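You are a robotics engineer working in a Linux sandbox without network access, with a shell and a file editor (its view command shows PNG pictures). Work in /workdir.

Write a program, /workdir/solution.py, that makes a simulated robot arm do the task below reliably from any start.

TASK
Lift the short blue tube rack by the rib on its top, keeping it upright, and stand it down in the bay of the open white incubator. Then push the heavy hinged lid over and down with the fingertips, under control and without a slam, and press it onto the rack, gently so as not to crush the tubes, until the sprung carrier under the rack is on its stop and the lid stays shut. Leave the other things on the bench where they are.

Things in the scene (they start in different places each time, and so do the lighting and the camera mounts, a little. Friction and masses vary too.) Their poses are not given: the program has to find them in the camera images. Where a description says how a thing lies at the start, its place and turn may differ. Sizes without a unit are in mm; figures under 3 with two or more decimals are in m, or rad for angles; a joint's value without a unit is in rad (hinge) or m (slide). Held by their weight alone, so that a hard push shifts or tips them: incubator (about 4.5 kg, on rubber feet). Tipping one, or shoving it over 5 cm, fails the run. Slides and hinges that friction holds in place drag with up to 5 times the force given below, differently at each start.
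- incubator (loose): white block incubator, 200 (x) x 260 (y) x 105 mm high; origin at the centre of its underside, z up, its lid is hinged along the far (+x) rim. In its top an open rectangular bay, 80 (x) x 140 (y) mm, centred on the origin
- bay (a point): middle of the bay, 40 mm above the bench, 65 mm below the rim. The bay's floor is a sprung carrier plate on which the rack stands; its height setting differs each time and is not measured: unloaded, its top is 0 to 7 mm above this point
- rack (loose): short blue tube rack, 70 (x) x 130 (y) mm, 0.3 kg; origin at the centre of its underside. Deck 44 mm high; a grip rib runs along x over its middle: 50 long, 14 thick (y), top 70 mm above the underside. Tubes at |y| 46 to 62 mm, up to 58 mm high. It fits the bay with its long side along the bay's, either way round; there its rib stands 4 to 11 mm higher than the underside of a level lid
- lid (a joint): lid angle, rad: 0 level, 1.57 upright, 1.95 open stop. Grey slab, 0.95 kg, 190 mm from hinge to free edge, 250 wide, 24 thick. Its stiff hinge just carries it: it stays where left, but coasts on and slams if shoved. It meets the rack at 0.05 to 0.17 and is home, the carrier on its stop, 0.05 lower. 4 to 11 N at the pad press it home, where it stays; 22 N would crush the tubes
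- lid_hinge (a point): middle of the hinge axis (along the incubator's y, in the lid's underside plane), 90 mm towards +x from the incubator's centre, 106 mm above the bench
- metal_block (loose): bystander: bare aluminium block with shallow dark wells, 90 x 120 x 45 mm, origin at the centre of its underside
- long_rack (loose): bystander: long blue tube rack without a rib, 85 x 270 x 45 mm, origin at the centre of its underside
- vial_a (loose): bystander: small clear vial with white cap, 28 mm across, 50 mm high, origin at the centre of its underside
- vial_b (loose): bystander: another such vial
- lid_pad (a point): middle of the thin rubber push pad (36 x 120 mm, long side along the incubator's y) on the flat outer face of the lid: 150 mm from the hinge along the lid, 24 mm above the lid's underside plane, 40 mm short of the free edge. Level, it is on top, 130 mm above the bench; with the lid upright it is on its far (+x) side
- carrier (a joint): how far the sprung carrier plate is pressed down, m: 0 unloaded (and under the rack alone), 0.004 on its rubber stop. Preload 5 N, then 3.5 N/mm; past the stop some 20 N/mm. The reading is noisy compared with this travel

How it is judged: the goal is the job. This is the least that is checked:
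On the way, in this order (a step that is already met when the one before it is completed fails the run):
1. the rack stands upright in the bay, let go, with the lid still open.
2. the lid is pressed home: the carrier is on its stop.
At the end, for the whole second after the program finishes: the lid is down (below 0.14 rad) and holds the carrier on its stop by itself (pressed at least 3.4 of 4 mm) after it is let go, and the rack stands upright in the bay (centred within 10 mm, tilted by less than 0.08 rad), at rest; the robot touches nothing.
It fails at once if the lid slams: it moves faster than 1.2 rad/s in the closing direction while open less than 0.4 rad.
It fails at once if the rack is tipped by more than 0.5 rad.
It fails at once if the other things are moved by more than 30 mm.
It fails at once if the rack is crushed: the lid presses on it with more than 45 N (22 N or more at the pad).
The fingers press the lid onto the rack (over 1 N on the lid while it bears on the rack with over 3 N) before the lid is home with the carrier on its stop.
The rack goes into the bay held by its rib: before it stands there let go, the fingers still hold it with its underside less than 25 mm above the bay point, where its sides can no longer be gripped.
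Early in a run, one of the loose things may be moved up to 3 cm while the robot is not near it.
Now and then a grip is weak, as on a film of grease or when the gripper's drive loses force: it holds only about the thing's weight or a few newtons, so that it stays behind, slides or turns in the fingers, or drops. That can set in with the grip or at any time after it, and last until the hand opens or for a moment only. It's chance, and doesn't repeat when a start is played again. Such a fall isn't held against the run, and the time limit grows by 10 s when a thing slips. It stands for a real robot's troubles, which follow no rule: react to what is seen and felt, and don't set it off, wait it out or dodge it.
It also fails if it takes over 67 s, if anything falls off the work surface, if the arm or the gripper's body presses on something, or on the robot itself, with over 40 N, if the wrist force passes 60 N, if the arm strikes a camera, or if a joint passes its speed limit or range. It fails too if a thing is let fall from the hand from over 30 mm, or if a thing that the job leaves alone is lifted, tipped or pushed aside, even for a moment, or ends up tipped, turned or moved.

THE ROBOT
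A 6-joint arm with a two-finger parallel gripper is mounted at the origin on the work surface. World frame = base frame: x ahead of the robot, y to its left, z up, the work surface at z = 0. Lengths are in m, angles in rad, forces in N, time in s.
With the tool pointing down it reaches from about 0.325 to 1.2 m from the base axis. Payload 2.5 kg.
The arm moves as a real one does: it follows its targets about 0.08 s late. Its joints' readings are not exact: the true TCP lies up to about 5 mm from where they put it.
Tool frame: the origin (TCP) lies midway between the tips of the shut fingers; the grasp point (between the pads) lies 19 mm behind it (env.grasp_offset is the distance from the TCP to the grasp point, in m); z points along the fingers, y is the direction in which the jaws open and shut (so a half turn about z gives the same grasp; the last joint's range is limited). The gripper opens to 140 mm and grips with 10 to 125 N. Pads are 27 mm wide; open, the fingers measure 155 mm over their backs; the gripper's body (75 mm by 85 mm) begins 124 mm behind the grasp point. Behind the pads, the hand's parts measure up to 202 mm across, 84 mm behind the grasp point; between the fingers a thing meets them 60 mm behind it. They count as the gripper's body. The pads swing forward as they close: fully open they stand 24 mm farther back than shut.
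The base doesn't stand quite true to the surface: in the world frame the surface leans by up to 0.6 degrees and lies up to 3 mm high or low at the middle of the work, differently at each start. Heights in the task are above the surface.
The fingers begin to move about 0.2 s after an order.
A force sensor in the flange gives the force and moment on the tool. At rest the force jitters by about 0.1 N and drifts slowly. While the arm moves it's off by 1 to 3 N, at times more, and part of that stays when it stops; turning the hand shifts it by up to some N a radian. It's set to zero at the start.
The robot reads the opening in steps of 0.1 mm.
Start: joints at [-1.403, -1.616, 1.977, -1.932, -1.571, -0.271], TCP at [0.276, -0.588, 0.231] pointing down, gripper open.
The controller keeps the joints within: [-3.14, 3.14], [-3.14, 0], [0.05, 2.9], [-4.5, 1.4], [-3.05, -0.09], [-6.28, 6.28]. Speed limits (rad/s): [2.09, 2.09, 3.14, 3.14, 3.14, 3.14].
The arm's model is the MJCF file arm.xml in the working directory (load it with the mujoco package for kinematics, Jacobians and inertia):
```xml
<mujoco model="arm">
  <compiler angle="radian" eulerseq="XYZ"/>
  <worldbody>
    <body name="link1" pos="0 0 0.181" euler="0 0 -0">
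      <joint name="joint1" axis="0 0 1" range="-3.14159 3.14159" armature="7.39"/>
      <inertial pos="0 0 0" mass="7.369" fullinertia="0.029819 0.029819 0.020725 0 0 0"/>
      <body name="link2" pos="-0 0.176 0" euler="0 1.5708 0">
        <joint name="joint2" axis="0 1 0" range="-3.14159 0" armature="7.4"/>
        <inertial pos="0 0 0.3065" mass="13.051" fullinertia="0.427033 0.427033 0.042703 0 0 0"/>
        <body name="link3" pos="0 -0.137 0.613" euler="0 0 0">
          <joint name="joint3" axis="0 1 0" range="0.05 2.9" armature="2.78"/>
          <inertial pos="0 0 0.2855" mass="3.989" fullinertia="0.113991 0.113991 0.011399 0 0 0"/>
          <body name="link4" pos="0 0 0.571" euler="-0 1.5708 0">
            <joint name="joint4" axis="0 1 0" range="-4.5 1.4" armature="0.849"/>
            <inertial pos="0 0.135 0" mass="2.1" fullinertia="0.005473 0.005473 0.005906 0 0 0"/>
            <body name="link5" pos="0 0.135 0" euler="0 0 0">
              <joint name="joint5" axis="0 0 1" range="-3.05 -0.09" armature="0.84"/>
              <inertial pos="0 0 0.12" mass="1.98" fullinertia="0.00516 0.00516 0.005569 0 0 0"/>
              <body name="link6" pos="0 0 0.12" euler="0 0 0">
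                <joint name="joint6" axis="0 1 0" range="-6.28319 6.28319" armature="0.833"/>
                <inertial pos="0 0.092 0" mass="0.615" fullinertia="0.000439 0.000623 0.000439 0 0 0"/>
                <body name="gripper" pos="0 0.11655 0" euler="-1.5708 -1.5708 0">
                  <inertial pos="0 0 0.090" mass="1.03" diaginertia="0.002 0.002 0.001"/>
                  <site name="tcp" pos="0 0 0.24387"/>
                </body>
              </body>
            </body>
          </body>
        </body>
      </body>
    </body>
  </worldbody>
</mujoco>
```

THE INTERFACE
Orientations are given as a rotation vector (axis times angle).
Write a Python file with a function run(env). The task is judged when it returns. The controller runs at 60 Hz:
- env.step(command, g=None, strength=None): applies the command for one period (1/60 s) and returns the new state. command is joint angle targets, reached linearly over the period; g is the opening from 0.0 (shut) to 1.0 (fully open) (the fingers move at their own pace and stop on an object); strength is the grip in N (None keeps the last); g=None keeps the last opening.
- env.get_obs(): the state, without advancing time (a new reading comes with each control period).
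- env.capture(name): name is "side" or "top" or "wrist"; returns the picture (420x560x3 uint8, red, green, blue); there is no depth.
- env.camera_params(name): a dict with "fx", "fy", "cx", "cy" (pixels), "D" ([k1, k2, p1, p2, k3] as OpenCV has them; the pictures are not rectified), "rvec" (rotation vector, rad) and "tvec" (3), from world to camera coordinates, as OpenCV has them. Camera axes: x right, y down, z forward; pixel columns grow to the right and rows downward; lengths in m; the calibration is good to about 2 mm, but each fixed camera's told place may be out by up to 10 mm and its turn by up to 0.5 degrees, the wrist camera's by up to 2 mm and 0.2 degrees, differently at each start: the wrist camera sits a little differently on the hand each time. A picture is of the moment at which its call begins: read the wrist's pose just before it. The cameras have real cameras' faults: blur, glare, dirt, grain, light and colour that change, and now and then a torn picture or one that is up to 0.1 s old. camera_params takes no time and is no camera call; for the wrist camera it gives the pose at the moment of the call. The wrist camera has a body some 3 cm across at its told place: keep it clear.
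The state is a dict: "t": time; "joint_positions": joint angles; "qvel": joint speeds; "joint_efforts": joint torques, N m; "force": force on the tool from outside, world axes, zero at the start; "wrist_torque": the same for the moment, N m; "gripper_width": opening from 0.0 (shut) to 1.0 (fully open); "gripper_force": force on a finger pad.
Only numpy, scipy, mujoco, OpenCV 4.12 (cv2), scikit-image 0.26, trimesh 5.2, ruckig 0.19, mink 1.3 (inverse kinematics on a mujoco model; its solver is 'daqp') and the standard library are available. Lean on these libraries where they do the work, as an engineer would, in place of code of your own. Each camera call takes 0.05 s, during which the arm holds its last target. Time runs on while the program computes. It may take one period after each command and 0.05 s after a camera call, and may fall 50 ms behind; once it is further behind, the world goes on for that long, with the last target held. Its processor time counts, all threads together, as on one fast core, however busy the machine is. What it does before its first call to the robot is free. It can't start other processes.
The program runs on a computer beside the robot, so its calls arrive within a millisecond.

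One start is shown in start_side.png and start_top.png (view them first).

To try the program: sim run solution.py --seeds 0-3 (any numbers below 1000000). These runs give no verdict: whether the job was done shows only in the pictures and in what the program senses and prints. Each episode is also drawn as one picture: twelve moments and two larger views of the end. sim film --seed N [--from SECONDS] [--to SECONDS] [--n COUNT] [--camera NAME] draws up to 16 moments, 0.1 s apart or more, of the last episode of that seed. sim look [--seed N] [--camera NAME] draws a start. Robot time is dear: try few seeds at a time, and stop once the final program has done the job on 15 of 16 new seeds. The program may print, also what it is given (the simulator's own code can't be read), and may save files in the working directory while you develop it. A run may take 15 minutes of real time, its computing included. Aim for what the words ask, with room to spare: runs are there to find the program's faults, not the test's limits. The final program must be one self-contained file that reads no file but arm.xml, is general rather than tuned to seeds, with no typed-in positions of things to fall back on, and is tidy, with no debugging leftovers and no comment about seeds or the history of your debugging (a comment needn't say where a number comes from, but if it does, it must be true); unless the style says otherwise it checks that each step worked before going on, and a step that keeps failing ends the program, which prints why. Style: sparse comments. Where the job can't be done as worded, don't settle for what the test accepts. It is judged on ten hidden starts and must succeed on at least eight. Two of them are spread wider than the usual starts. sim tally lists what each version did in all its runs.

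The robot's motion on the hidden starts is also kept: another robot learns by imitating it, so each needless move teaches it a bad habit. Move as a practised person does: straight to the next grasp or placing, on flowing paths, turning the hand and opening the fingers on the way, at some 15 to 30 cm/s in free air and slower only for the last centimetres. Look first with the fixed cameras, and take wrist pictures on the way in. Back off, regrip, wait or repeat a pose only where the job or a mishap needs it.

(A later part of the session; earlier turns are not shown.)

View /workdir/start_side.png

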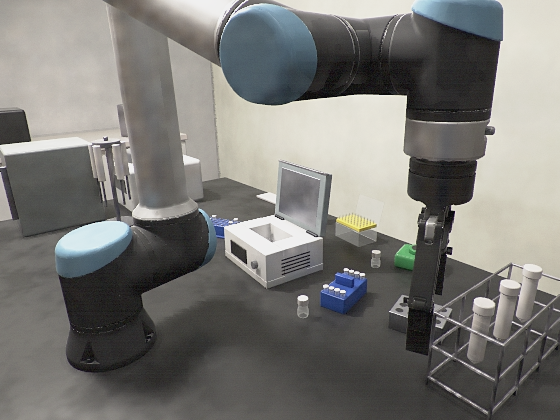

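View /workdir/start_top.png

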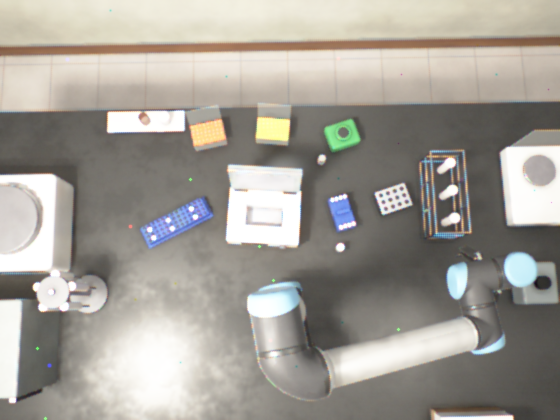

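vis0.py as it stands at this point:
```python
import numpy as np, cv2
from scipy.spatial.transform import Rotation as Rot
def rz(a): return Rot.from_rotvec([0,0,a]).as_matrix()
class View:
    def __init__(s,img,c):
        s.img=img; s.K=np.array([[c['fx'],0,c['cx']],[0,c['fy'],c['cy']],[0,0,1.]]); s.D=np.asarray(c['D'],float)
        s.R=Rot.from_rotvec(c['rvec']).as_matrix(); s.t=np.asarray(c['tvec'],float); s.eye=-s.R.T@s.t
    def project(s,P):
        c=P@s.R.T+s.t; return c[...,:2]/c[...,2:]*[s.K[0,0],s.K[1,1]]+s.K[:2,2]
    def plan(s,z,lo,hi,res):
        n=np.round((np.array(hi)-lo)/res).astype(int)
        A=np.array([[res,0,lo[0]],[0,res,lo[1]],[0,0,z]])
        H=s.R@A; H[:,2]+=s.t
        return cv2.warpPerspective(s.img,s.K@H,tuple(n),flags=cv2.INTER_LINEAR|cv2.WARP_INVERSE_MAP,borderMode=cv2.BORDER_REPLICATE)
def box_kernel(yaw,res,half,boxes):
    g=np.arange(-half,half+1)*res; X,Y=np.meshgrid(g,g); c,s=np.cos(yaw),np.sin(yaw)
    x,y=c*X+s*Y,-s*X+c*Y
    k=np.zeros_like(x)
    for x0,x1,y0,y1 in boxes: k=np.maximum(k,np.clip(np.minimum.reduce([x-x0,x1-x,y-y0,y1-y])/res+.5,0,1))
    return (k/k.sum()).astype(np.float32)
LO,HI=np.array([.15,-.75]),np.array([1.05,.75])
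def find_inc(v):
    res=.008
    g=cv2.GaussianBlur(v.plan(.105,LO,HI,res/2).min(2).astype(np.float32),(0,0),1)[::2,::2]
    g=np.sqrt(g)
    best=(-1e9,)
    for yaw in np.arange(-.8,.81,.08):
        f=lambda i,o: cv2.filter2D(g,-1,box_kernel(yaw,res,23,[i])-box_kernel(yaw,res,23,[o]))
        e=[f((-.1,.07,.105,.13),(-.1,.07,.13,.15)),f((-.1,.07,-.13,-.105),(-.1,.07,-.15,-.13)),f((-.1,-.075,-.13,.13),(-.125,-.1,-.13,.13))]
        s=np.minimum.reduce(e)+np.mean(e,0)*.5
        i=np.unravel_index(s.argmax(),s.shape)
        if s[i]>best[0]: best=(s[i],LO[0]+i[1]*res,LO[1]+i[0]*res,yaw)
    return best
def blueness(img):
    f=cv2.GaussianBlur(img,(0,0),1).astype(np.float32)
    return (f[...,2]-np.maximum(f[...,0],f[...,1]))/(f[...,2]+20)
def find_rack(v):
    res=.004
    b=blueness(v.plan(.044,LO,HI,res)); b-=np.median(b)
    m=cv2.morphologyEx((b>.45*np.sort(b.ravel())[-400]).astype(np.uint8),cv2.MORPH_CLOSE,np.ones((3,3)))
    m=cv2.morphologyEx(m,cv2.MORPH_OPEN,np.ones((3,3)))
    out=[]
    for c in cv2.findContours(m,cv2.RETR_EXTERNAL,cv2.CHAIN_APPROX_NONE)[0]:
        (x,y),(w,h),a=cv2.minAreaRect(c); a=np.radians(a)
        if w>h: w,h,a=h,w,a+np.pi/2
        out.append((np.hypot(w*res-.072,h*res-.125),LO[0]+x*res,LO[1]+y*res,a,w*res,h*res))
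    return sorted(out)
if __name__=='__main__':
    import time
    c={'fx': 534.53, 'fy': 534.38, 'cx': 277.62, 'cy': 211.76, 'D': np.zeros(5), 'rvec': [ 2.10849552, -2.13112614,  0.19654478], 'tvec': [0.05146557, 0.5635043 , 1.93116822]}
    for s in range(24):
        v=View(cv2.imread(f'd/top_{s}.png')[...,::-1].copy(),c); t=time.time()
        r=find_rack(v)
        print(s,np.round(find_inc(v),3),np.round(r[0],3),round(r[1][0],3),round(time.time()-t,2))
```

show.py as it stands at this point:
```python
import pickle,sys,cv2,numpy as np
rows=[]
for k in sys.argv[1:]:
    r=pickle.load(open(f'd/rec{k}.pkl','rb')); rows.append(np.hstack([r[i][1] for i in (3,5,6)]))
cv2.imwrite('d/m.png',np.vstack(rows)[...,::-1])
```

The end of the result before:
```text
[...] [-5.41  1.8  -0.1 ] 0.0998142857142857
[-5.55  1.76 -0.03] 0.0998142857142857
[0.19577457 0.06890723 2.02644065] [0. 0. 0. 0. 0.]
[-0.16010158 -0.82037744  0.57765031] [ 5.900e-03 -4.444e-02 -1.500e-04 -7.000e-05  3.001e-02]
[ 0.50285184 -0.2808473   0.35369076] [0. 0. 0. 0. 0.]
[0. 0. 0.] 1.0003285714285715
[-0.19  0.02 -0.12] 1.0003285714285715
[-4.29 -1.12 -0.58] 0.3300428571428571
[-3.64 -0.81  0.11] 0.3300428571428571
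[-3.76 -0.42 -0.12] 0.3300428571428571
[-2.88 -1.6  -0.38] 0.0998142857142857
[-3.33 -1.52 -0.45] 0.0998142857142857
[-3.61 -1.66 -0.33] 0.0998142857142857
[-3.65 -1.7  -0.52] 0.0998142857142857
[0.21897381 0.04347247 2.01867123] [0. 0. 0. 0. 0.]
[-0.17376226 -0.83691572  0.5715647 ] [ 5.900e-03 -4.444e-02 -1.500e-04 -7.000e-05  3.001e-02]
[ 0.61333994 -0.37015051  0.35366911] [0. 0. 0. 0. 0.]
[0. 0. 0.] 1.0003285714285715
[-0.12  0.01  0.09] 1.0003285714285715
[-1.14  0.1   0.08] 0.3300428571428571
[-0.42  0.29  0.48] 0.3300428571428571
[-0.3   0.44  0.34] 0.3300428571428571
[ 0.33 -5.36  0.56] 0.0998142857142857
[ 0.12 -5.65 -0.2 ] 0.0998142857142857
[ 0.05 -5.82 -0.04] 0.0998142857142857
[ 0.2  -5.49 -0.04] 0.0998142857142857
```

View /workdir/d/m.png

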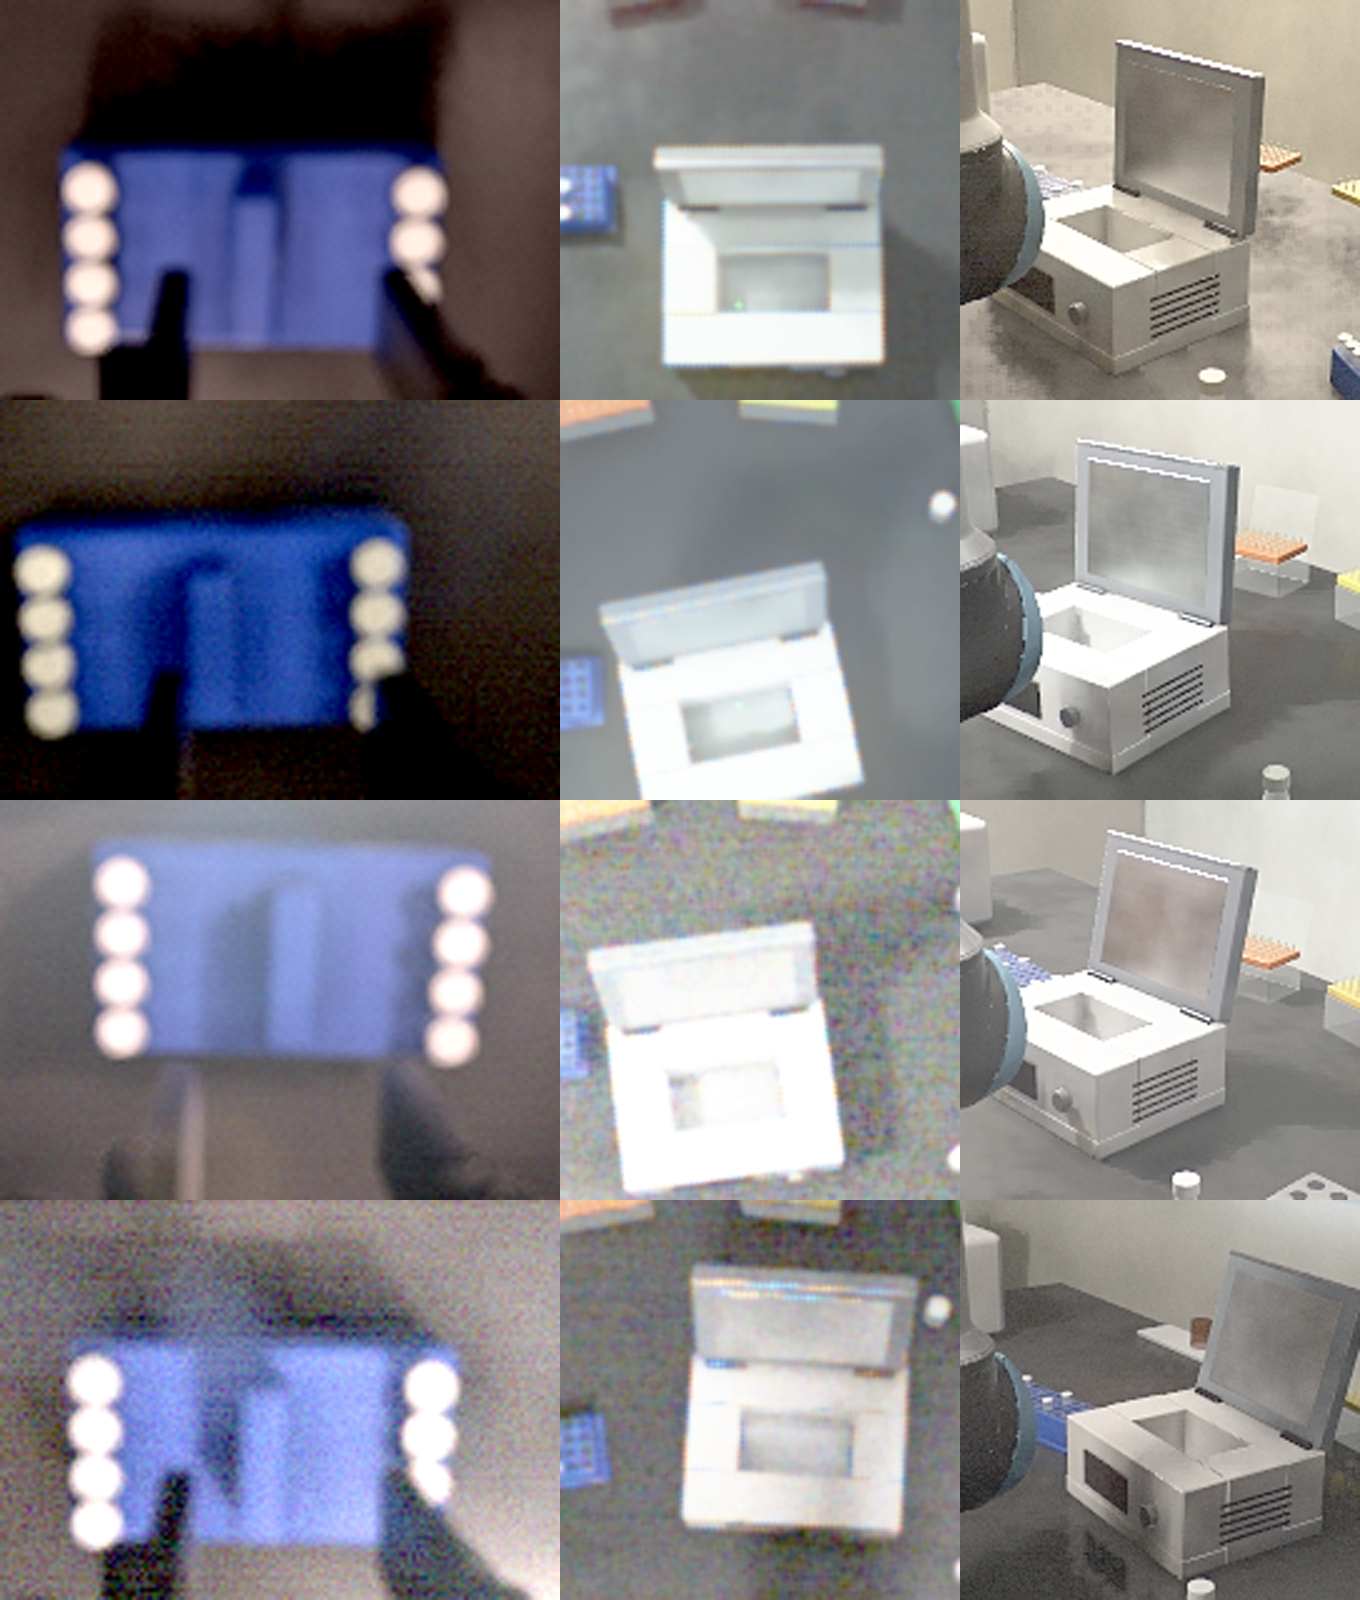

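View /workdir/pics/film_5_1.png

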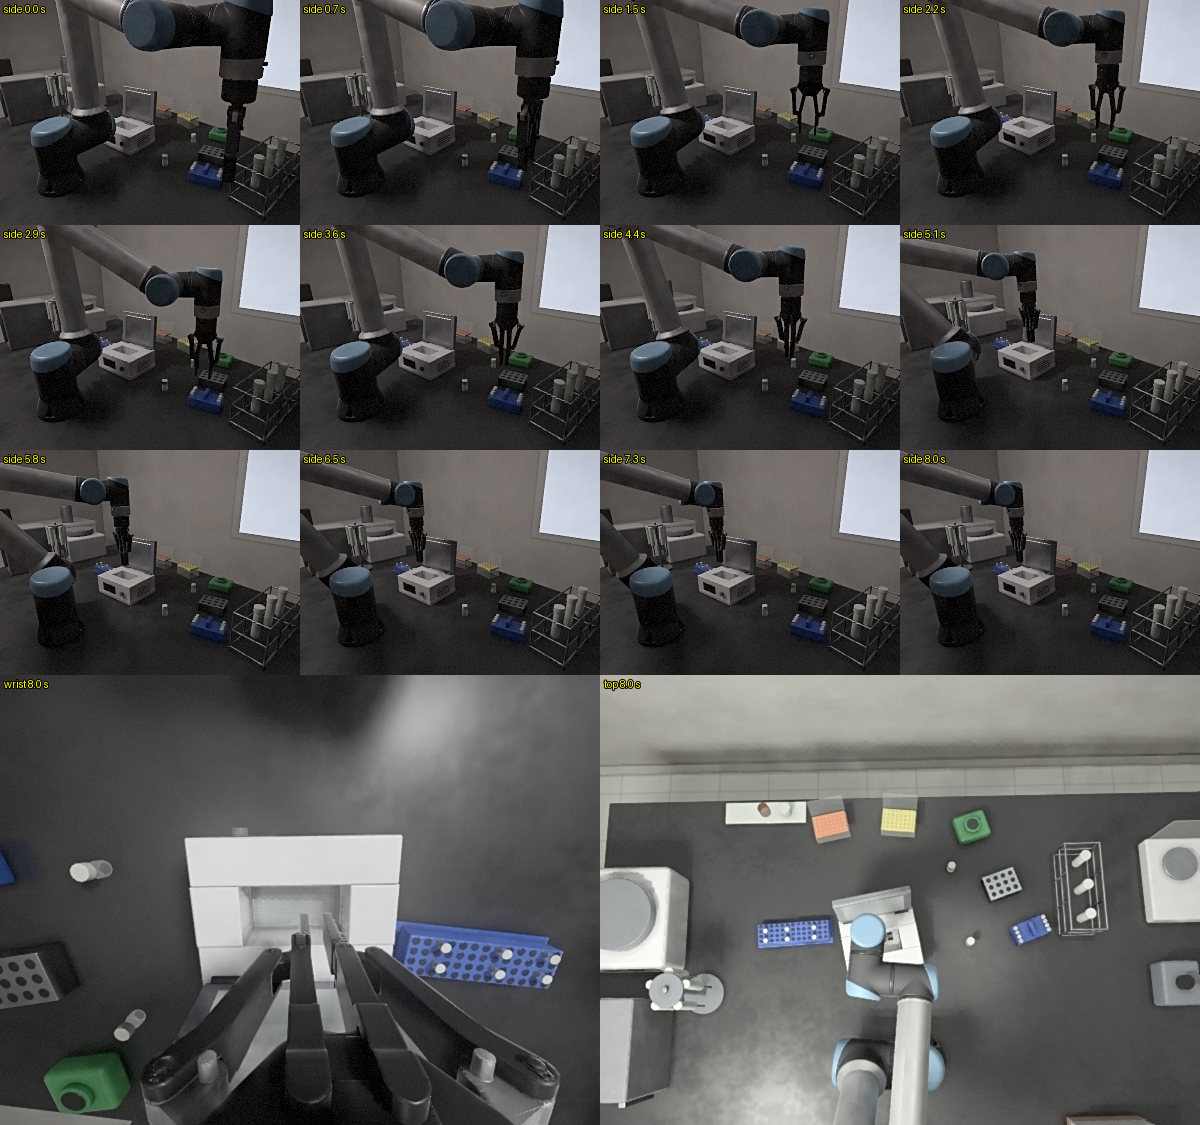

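```bash
cd /workdir; cat > part1.py <<'E'
"""Stand the short tube rack in the incubator's bay, then close the lid and press it home.

A pose is (x, y, z, yaw, pitch, roll) of a frame whose z points up; the hand's pose is that of
the TCP with z up along the fingers and x towards the wrist camera.
"""
import cv2
import mujoco
import numpy as np
from scipy.ndimage import gaussian_filter1d
from scipy.spatial.transform import Rotation

cv2.setNumThreads(1)

DT = 1 / 60
RIM_Z, BAY_Z, CARRIER_RISE = 0.105, 0.040, 0.007
HINGE = np.array([0.090, 0.0, 0.106])
LID_LENGTH, LID_THICK, LID_HALF, LID_STOP, PAD_RADIUS = 0.190, 0.024, 0.125, 1.95, 0.150
CAP_Z, CAP_RADIUS = 0.058, 0.008
CAPS = np.array([(x, y, CAP_Z) for y in (-0.054, 0.054) for x in (-0.024, -0.008, 0.008, 0.024)])
WORK_CENTRE, WORK_REACH = np.array([0.6, 0.0]), 0.62


class Failure(Exception):
    pass


# ---------------------------------------------------------------- geometry

def pose(x=0.0, y=0.0, z=0.0, yaw=0.0, pitch=0.0, roll=0.0):
    return np.array([x, y, z, yaw, pitch, roll], float)


def rot(p):
    return Rotation.from_euler("ZYX", p[..., 3:]).as_matrix()


def to_world(p, points):
    return np.asarray(points) @ rot(p).T + p[:3]


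def to_local(p, points):
    return (np.asarray(points) - p[:3]) @ rot(p)


def compose(a, b):
    angles = Rotation.from_matrix(rot(a) @ rot(b)).as_euler("ZYX")
    return turned_near(np.r_[to_world(a, b[:3]), angles], a[3] + b[3])


def inverse(p):
    return np.r_[-p[:3] @ rot(p), Rotation.from_matrix(rot(p).T).as_euler("ZYX")]


def turned_near(p, yaw):
    return p + pose(yaw=2 * np.pi * np.round((yaw - p[3]) / (2 * np.pi)))


def tilt(p):
    return np.arccos(np.clip(rot(p)[2, 2], -1, 1))


def on_lid(angle, along, out, y=0.0):
    """Point of the lid, in the incubator's frame."""
    c, s = np.cos(angle), np.sin(angle)
    return HINGE + np.stack(np.broadcast_arrays(out * s - along * c, y, along * s + out * c), -1)


# ---------------------------------------------------------------- vision

class View:
    """One picture from the top or wrist camera, rectified, with its calibration."""

    def __init__(self, image, cam):
        self.K = np.array([[cam["fx"], 0, cam["cx"]], [0, cam["fy"], cam["cy"]], [0, 0, 1.0]])
        self.R = Rotation.from_rotvec(cam["rvec"]).as_matrix()
        self.t = np.asarray(cam["tvec"], float)
        self.eye = -self.R.T @ self.t
        if np.any(cam["D"]):
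            image = cv2.undistort(image, self.K, np.asarray(cam["D"], float))
        r, g, b = cv2.split(cv2.GaussianBlur(image.astype(np.float32), (0, 0), 0.8))
        self.white = (r + g) / 2
        self.blue = np.maximum(b - np.maximum(r, g), 0) / (b + 30)

    def project(self, points):
        c = (points @ self.R.T + self.t) @ self.K.T
        return c[..., :2] / c[..., 2:]

    def sample(self, channel, pixels):
        p = pixels.astype(np.float32)
        return cv2.remap(channel, p[..., 0], p[..., 1], cv2.INTER_LINEAR, borderMode=cv2.BORDER_REPLICATE)

    def plan(self, channel, frame, half, res):
        """The channel laid onto the frame's xy plane; columns run along x, rows along y."""
        nx, ny = half
        H = self.R @ rot(frame) @ np.array([[res, 0, -nx * res], [0, res, -ny * res], [0, 0, 0]])
        H[:, 2] += self.R @ frame[:3] + self.t
        return cv2.warpPerspective(channel, self.K @ H, (2 * nx + 1, 2 * ny + 1),
                                   flags=cv2.INTER_LINEAR | cv2.WARP_INVERSE_MAP, borderMode=cv2.BORDER_REPLICATE)


def best_match(guesses, score_map, res):
    """Slide each guessed pose in its own plane; score_map(guess) is centred on the guess."""
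    best = (-np.inf, None)
    for guess in guesses:
        scores = score_map(guess)
        _, score, _, (col, row) = cv2.minMaxLoc(scores)
        if score > best[0]:
            shift = (np.array([col, row]) - (np.array(scores.shape[::-1]) - 1) / 2) * res
            best = (score, compose(guess, pose(*shift)))
    return best


def search_rack(view, guesses, reach, res):
    """Correlate with a blue deck that has a row of white caps at each end."""
    def drawn(hx, hy):
        nx, ny = round(hx / res), round(hy / res)
        x, y = np.meshgrid(np.arange(-nx, nx + 1) * res, np.arange(-ny, ny + 1) * res)
        near = np.hypot(x[..., None] - CAPS[:, 0], y[..., None] - CAPS[:, 1]).min(-1)
        caps = np.clip((CAP_RADIUS - near) / res + 0.5, 0, 1)
        deck = np.clip(np.minimum(0.036 - abs(x), 0.064 - abs(y)) / res + 0.5, 0, 1)
        return caps.astype(np.float32), (deck * (1 - caps)).astype(np.float32)

    layers = ((view.white, drawn(0.034, 0.060)[0]), (view.blue, drawn(0.056, 0.080)[1]))
    n = round(reach / res)

    def score_map(guess):
        frame, total = compose(guess, pose(z=CAP_Z)), 0
        for channel, template in layers:
            plan = view.plan(channel, frame, (n + template.shape[1] // 2, n + template.shape[0] // 2), res)
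            plan[::2, ::2] += 0.02  # keeps the correlation defined on blank ground
            total = total + cv2.matchTemplate(plan, template, cv2.TM_CCOEFF_NORMED) / 2
        return total

    return best_match(guesses, score_map, res)


def search_incubator(view, guesses, reach, res):
    """Look for a bright top that drops to dark at its front and at both sides."""
    n, margin = round(reach / res), round(0.16 / res)
    bright = np.sqrt(view.white)

    def score_map(guess):
        sums = cv2.integral(view.plan(bright, guess + pose(z=RIM_Z), (n + margin, n + margin), res))

        def mean(x0, x1, y0, y1):
            c0, c1, r0, r1 = (margin + round(v / res + 0.5) for v in (x0, x1, y0, y1))
            at = lambda r, c: sums[r:r + 2 * n + 1, c:c + 2 * n + 1]
            return (at(r1, c1) - at(r0, c1) - at(r1, c0) + at(r0, c0)) / ((c1 - c0) * (r1 - r0))

        steps = np.array([mean(-0.1, 0.04, 0.11, 0.13) - mean(-0.1, 0.04, 0.13, 0.15),
                          mean(-0.1, 0.04, -0.13, -0.11) - mean(-0.1, 0.04, -0.15, -0.13),
                          mean(-0.1, -0.08, -0.13, 0.13) - mean(-0.12, -0.1, -0.13, 0.13)])
        return steps.min(0) + steps.mean(0)

    return best_match(guesses, score_map, res)


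def fit_outline(view, start, points, normals, is_line, freedom, spans):
    """Refine a pose on edges (darker along the normal) and thin dark lines.

    freedom is the prior spread of each pose element. Returns the pose and which points agree.
    """
    p, rows = start.copy(), np.arange(len(points))
    pixels = lambda q: view.project(to_world(q, points))
    for span in spans:
        base = pixels(p)
        way = view.project(to_world(p, points + 1e-3 * normals)) - base
        way /= np.linalg.norm(way, axis=1, keepdims=True)
        offsets = np.arange(-span - 2, span + 2.1, 0.5)
        profile = view.sample(view.white, base[:, None] + offsets[:, None] * way[:, None])
        edge = profile[:, 2:-6] - profile[:, 6:-2]
        line = np.minimum(profile[:, :-8], profile[:, 8:]) - profile[:, 4:-4]
        response = np.where(is_line[:, None], line, edge)
        k = response[:, 1:-1].argmax(1) + 1
        before, peak, after = (response[rows, k + i] for i in (-1, 0, 1))
        found = offsets[k + 4] + np.clip((after - before) / np.maximum(4 * (2 * peak - before - after), 1e-6), -0.5, 0.5)
        typical = np.where(is_line, 4.0, max(np.percentile(peak[~is_line], 75) * 0.6, 6.0))
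        strength = np.clip(peak / typical, 0, 1) ** 2 * (peak >= np.maximum(before, after))
        J = np.stack([((pixels(p + 1e-4 * e) - base) * way).sum(1) / 1e-4 for e in np.eye(6)], 1)
        step = np.zeros(6)
        for scale in np.geomspace(span, max(0.5, span / 5), 5):
            w = strength / (1 + ((found - J @ step) / scale) ** 2) ** 2
            step = np.linalg.solve((J.T * w) @ J + np.diag(freedom ** -2), (J.T * w) @ found + (start - p) / freedom ** 2)
        p = p + step
    return p, (abs(found - J @ step) < 1.0) & (strength > 0.2)


def fit_rack(view, start, lean=1e-4):
    """Pose from the caps' outlines, or None; lean is how far it may be off the start's tilt."""
    a = np.linspace(0, 2 * np.pi, 24, endpoint=False)
    normals = np.tile(np.c_[np.cos(a), np.sin(a), 0 * a], (len(CAPS), 1))
    points = np.repeat(CAPS, len(a), 0) + CAP_RADIUS * normals
    clear = np.linalg.norm(points[:, None] - CAPS, axis=2) < 1.35 * CAP_RADIUS
    points, normals = points[clear.sum(1) == 1], normals[clear.sum(1) == 1]
    p, good = fit_outline(view, start, points, normals, np.zeros(len(points), bool),
                          np.array([0.02, 0.02, 0.02, 0.2, lean, lean]), (4, 3, 2, 2))
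    share = min(good[points[:, 1] < 0].mean(), good[points[:, 1] > 0].mean())
    return p, share


def fit_incubator(view, start, near):
    """Pose from the top's outer edges and, from near by, the seams in line with the bay's rims."""
    strokes = [((-0.095, s * 0.13), (0.035, s * 0.13), (0, s), False) for s in (-1, 1)]
    front_face_hidden = to_local(start, view.eye)[0] > -0.098
    if front_face_hidden or not near:
        strokes += [((-0.1, s * 0.005), (-0.1, s * 0.125), (-1, 0), False) for s in (-1, 1)]
    if near:
        strokes += [((-0.04, s * 0.075), (-0.04, s * 0.125), (1, 0), True) for s in (-1, 1)]
    n = 25
    points = np.vstack([np.c_[np.linspace(a, b, n), np.full(n, RIM_Z)] for a, b, _, _ in strokes])
    normals = np.repeat([(*s[2], 0.0) for s in strokes], n, 0)
    is_line = np.repeat([s[3] for s in strokes], n)
    freedom = np.array([0.03, 0.03, 0.01 if near else 1e-5, 0.2, 1e-4, 1e-4])
    p, good = fit_outline(view, start, points, normals, is_line, freedom, (7, 4, 2, 2) if near else (3, 2, 2))
    return p, good.reshape(-1, n).mean(1)


def lid_angle(view, incubator):
    """The angle that puts the lid's far top edge on the strongest drop to the dark bench."""
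    angles = np.arange(1.35, LID_STOP + 0.06, 0.01)
    y = np.linspace(-0.115, 0.115, 40)
    shade = [np.median(view.sample(view.white, view.project(to_world(
        incubator, on_lid(angles[:, None] + d, LID_LENGTH, LID_THICK, y)))), axis=1) for d in (-0.025, 0.025)]
    drop = np.sqrt(shade[0]) - np.sqrt(shade[1])
    strong = np.flatnonzero((drop[1:-1] >= np.maximum(drop[:-2], drop[2:])) & (drop[1:-1] > 0.35 * drop.max()))
    return min(angles[strong[-1] + 1], LID_STOP) if len(strong) else LID_STOP
E
cat > t1.py <<'E'
from part1 import *
import pickle,time
np.set_printoptions(precision=4,suppress=True,linewidth=170)
def top(v):
    t=time.time()
    s,r=search_rack(v,[pose(*WORK_CENTRE,yaw=a) for a in np.arange(0,np.pi,.2)],WORK_REACH,.006)
    s2,r=search_rack(v,[r+pose(yaw=a) for a in np.arange(-.2,.21,.05)],.015,.003); t1=time.time()
    si,i=search_incubator(v,[pose(*WORK_CENTRE,yaw=a) for a in np.arange(-.8,.81,.08)],.45,.0067)
    i,q=fit_incubator(v,i,False); a=lid_angle(v,i)
    print('top',round(s,2),round(s2,2),r[:4],round(si,1),i[:4],q,round(a,2),round(t1-t,3),round(time.time()-t1,3))
    return r,i,a
c={'fx': 534.53, 'fy': 534.38, 'cx': 277.62, 'cy': 211.76, 'D': np.zeros(5), 'rvec': [ 2.10849552, -2.13112614,  0.19654478], 'tvec': [0.05146557, 0.5635043 , 1.93116822]}
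ims=[]
for s in range(24):
    im=cv2.imread(f'd/top_{s}.png'); v=View(im[...,::-1].copy(),c); r,i,a=top(v)
    im=cv2.resize(im,None,fx=2,fy=2)
    for P in list(to_world(r,CAPS[[0,3,4,7]]))+list(to_world(i,on_lid(a,.19,.024,np.array([-.125,0,.125]))))+list(to_world(i,[[-.1,-.13,.105],[-.1,.13,.105]])):
        cv2.circle(im,tuple(np.round(v.project(P)*2+.5).astype(int)),2,(0,0,255),-1)
    ims.append(im[270:590,400:860])
cv2.imwrite('d/m.png',np.vstack([np.hstack(ims[r*4:r*4+4]) for r in range(6)]))
for k in range(4):
    rec=pickle.load(open(f'd/rec{k}.pkl','rb')); V=[View(x[1],x[2]) for x in rec]
    r,i,a=top(V[0])
    for j in (2,3,4):
        t=time.time(); s,g=search_rack(V[j],[r+pose(yaw=a) for a in np.arange(-.24,.25,.08)],.07,.002)
        p,q=fit_rack(V[j],g); t=time.time()-t; p2,q2=fit_rack(V[j],p,.3); print(' rack',round(s,2),p[:4],round(q,2),p2,round(t,3))
    for j in (5,6):
        t=time.time(); s,g=search_incubator(V[j],[i+pose(yaw=a) for a in np.arange(-.15,.16,.05)],.07,.0033)
        p,q=fit_incubator(V[j],g,True); print(' inc',round(s,2),g[:4],p[:4],q,to_local(p,V[j].eye),round(time.time()-t,3))
E
python t1.py
```

View /workdir/d/m.png

```text
top 0.85 0.86 [ 0.4261 -0.3749  0.      1.5   ] 7.8 [ 0.5341 -0.0194  0.     -0.1994] [1.   1.   0.72 0.84] 1.82 0.053 0.017
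top 0.88 0.87 [ 0.4645 -0.396   0.      0.4   ] 7.9 [0.4096 0.1124 0.     0.1981] [1. 1. 1. 1.] 1.68 0.042 0.015
top 0.83 0.84 [ 0.5266 -0.2623  0.      2.4   ] 11.8 [ 0.5493  0.0064 -0.     -0.1903] [1. 1. 1. 1.] 1.74 0.038 0.016
top 0.86 0.87 [ 0.5697 -0.2683  0.      1.2   ] 9.8 [0.46   0.0722 0.     0.001 ] [1. 1. 1. 1.] 1.61 0.038 0.016
top 0.81 0.85 [ 0.4778 -0.2201  0.      0.7   ] 10.0 [ 0.4808  0.14   -0.     -0.1829] [1.   1.   0.8  0.72] 1.75 0.045 0.015
top 0.84 0.83 [ 0.4391 -0.3805  0.      2.2   ] 8.9 [ 0.5877  0.0796  0.     -0.0813] [1. 1. 1. 1.] 1.62 0.041 0.018
top 0.81 0.82 [ 0.5432 -0.3046  0.      2.15  ] 9.8 [ 0.5056  0.0455  0.     -0.0556] [1.   1.   0.92 0.64] 1.84 0.042 0.016
top 0.85 0.87 [ 0.4787 -0.25    0.      0.95  ] 10.8 [ 0.4782  0.1738  0.     -0.1433] [1. 1. 1. 1.] 1.68 0.04 0.015
top 0.87 0.86 [ 0.5046 -0.3367  0.      0.4   ] 10.2 [0.4868 0.1144 0.     0.0766] [1. 1. 1. 1.] 1.81 0.04 0.016
top 0.85 0.83 [ 0.5772 -0.2877  0.      3.    ] 7.3 [0.4423 0.1301 0.     0.1195] [1.   1.   0.88 1.  ] 1.78 0.039 0.015
top 0.86 0.86 [ 0.5631 -0.3792  0.      0.95  ] 10.1 [ 0.497  -0.0052  0.     -0.1838] [1.   1.   0.8  0.68] 1.72 0.04 0.015
top 0.75 0.83 [ 0.4289 -0.3818  0.      0.5   ] 4.4 [ 0.5336 -0.0364  0.     -0.1922] [0.96 0.92 0.8  0.52] 1.7 0.039 0.015
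top 0.82 0.82 [ 0.6366 -0.23    0.      1.55  ] 11.6 [ 0.4292  0.1765  0.     -0.1496] [1. 1. 1. 1.] 1.69 0.038 0.015
top 0.83 0.87 [ 0.4766 -0.2695  0.      0.7   ] 10.2 [ 0.5578 -0.017  -0.     -0.0976] [1. 1. 1. 1.] 1.6 0.039 0.015
top 0.68 0.71 [ 0.6863 -0.1988  0.      1.85  ] 10.6 [0.4764 0.1163 0.     0.113 ] [1. 1. 1. 1.] 1.74 0.036 0.015
top 0.72 0.74 [ 0.5575 -0.3408  0.      1.25  ] 10.2 [ 0.4867  0.0026 -0.     -0.2071] [1. 1. 1. 1.] 1.72 0.037 0.015
top 0.83 0.83 [ 0.6495 -0.2719  0.      2.2   ] 10.6 [ 0.4296  0.1338  0.     -0.0514] [1. 1. 1. 1.] 1.74 0.037 0.015
top 0.84 0.82 [ 0.6412 -0.2847  0.      3.    ] 10.2 [ 0.4872  0.0189  0.     -0.0834] [1. 1. 1. 1.] 1.65 0.04 0.016
top 0.83 0.82 [ 0.4397 -0.2194  0.      2.35  ] 7.5 [ 0.4645  0.0418  0.     -0.1687] [0.8  1.   0.96 1.  ] 1.84 0.044 0.016
top 0.8 0.8 [ 0.5121 -0.3702  0.      2.05  ] 10.9 [ 0.5199  0.1553 -0.     -0.183 ] [1. 1. 1. 1.] 1.66 0.038 0.016
top 0.85 0.83 [ 0.3655 -0.3005  0.      1.45  ] 10.7 [ 0.5536  0.1008  0.     -0.0005] [1. 1. 1. 1.] 1.69 0.046 0.017
top 0.83 0.86 [ 0.5702 -0.3518  0.      1.05  ] 10.1 [ 0.5576  0.0244  0.     -0.1565] [1. 1. 1. 1.] 1.75 0.041 0.017
top 0.84 0.83 [ 0.4425 -0.4055  0.      1.15  ] 9.8 [ 0.558  -0.1208  0.      0.0573] [1. 1. 1. 1.] 1.73 0.048 0.017
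top 0.82 0.83 [ 0.6139 -0.3732  0.      0.85  ] 10.2 [ 0.5531  0.1213 -0.     -0.1869] [1. 1. 1. 1.] 1.72 0.046 0.017
top 0.86 0.88 [ 0.5573 -0.2506  0.      1.2   ] 9.7 [0.4337 0.0892 0.     0.0344] [1. 1. 1. 1.] 1.63 0.048 0.016
 rack 0.88 [ 0.5548 -0.2406 -0.0051  1.2075] 1.0 [ 0.5543 -0.2396 -0.0053  1.2099 -0.0116  0.0162] 0.01
 rack 0.77 [ 0.5551 -0.2408 -0.005   1.2074] 0.61 [ 0.5541 -0.2394 -0.0049  1.2129 -0.0158  0.0293] 0.01
 rack 0.77 [ 0.5551 -0.2409 -0.0046  1.2082] 0.61 [ 0.5545 -0.2395 -0.0048  1.2115 -0.0163  0.0214] 0.009
 inc 16.58 [ 0.4305  0.0958  0.     -0.0156] [ 0.4317  0.0983 -0.0022  0.0292] [0.72 0.6  1.   1.  ] [-0.1249 -0.1218  0.4259] 0.005
 inc 17.58 [0.4335 0.0958 0.     0.0344] [ 0.4316  0.0981 -0.0039  0.0287] [1. 1. 1. 1. 1. 1.] [-0.092  -0.0225  0.4127] 0.006
top 0.85 0.87 [ 0.4511 -0.3724  0.      0.35  ] 7.8 [0.3993 0.1407 0.     0.1921] [1. 1. 1. 1.] 1.69 0.05 0.018
 rack 0.91 [ 0.4585 -0.3944 -0.0032  0.3605] 1.0 [ 0.4568 -0.3944 -0.0028  0.3629  0.0272  0.0109] 0.01
 rack 0.85 [ 0.4587 -0.3946 -0.0028  0.3609] 0.83 [ 0.4568 -0.3955 -0.0027  0.3603  0.0365 -0.0037] 0.01
 rack 0.85 [ 0.4588 -0.3946 -0.0028  0.3606] 0.82 [ 0.4572 -0.3949 -0.0026  0.3613  0.028   0.0052] 0.01
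 inc 12.58 [0.4063 0.115  0.     0.1421] [ 0.4078  0.1179 -0.0002  0.1772] [0.72 1.   0.76 1.  ] [-0.143  -0.0856  0.424 ] 0.005
 inc 13.95 [0.407  0.1186 0.     0.1921] [ 0.4077  0.1173 -0.0008  0.1748] [1. 1. 1. 1. 1. 1.] [-0.0957  0.0079  0.4096] 0.006
top 0.85 0.82 [ 0.584  -0.2826  0.      2.95  ] 7.1 [0.453  0.1446 0.     0.1044] [0.   1.   0.92 1.  ] 1.81 0.046 0.017
 rack 0.91 [ 0.5586 -0.266  -0.001   2.9704] 1.0 [ 0.5587 -0.2658 -0.0012  2.971   0.0004 -0.005 ] 0.01
 rack 0.89 [ 0.5595 -0.2662 -0.0017  2.9705] 1.0 [ 0.5586 -0.266  -0.0016  2.9708 -0.0155 -0.0016] 0.01
 rack 0.88 [ 0.5595 -0.2662 -0.0018  2.9705] 1.0 [ 0.5583 -0.2657 -0.0018  2.9712 -0.0229 -0.0053] 0.01
 inc 11.45 [0.4438 0.137  0.     0.1044] [ 0.4415  0.1379 -0.0006  0.1082] [0.96 1.   1.   1.  ] [-0.1173 -0.1032  0.4244] 0.005
 inc 12.02 [0.4438 0.137  0.     0.1044] [ 0.4416  0.1375 -0.0016  0.1051] [1. 1. 1. 1. 1. 1.] [-0.0768 -0.0069  0.4104] 0.006
top 0.83 0.83 [ 0.5572 -0.3133  0.      2.15  ] 9.8 [ 0.5081  0.0381  0.     -0.028 ] [0.96 1.   0.92 0.68] 1.87 0.047 0.017
 rack 0.87 [ 0.5548 -0.3075  0.0057  2.1358] 0.71 [ 0.5505 -0.3026  0.0049  2.1434 -0.1186  0.0213] 0.01
 rack 0.76 [ 0.5554 -0.3078  0.0025  2.1438] 0.61 [ 0.5534 -0.3048  0.0025  2.1448 -0.0623  0.0017] 0.01
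 rack 0.74 [ 0.5558 -0.3091  0.0044  2.157 ] 0.14 [ 0.5528 -0.3046  0.0029  2.1443 -0.0745  0.007 ] 0.01
 inc 10.21 [ 0.5084  0.048   0.     -0.028 ] [ 0.5061  0.0428  0.0041 -0.0566] [0.8 1.  1.  1. ] [-0.11   -0.1259  0.4196] 0.005
 inc 11.59 [ 0.5084  0.0414  0.     -0.078 ] [ 0.507   0.0432  0.002  -0.0553] [1.   1.   1.   1.   0.96 1.  ] [-0.0866 -0.0246  0.4068] 0.005
```

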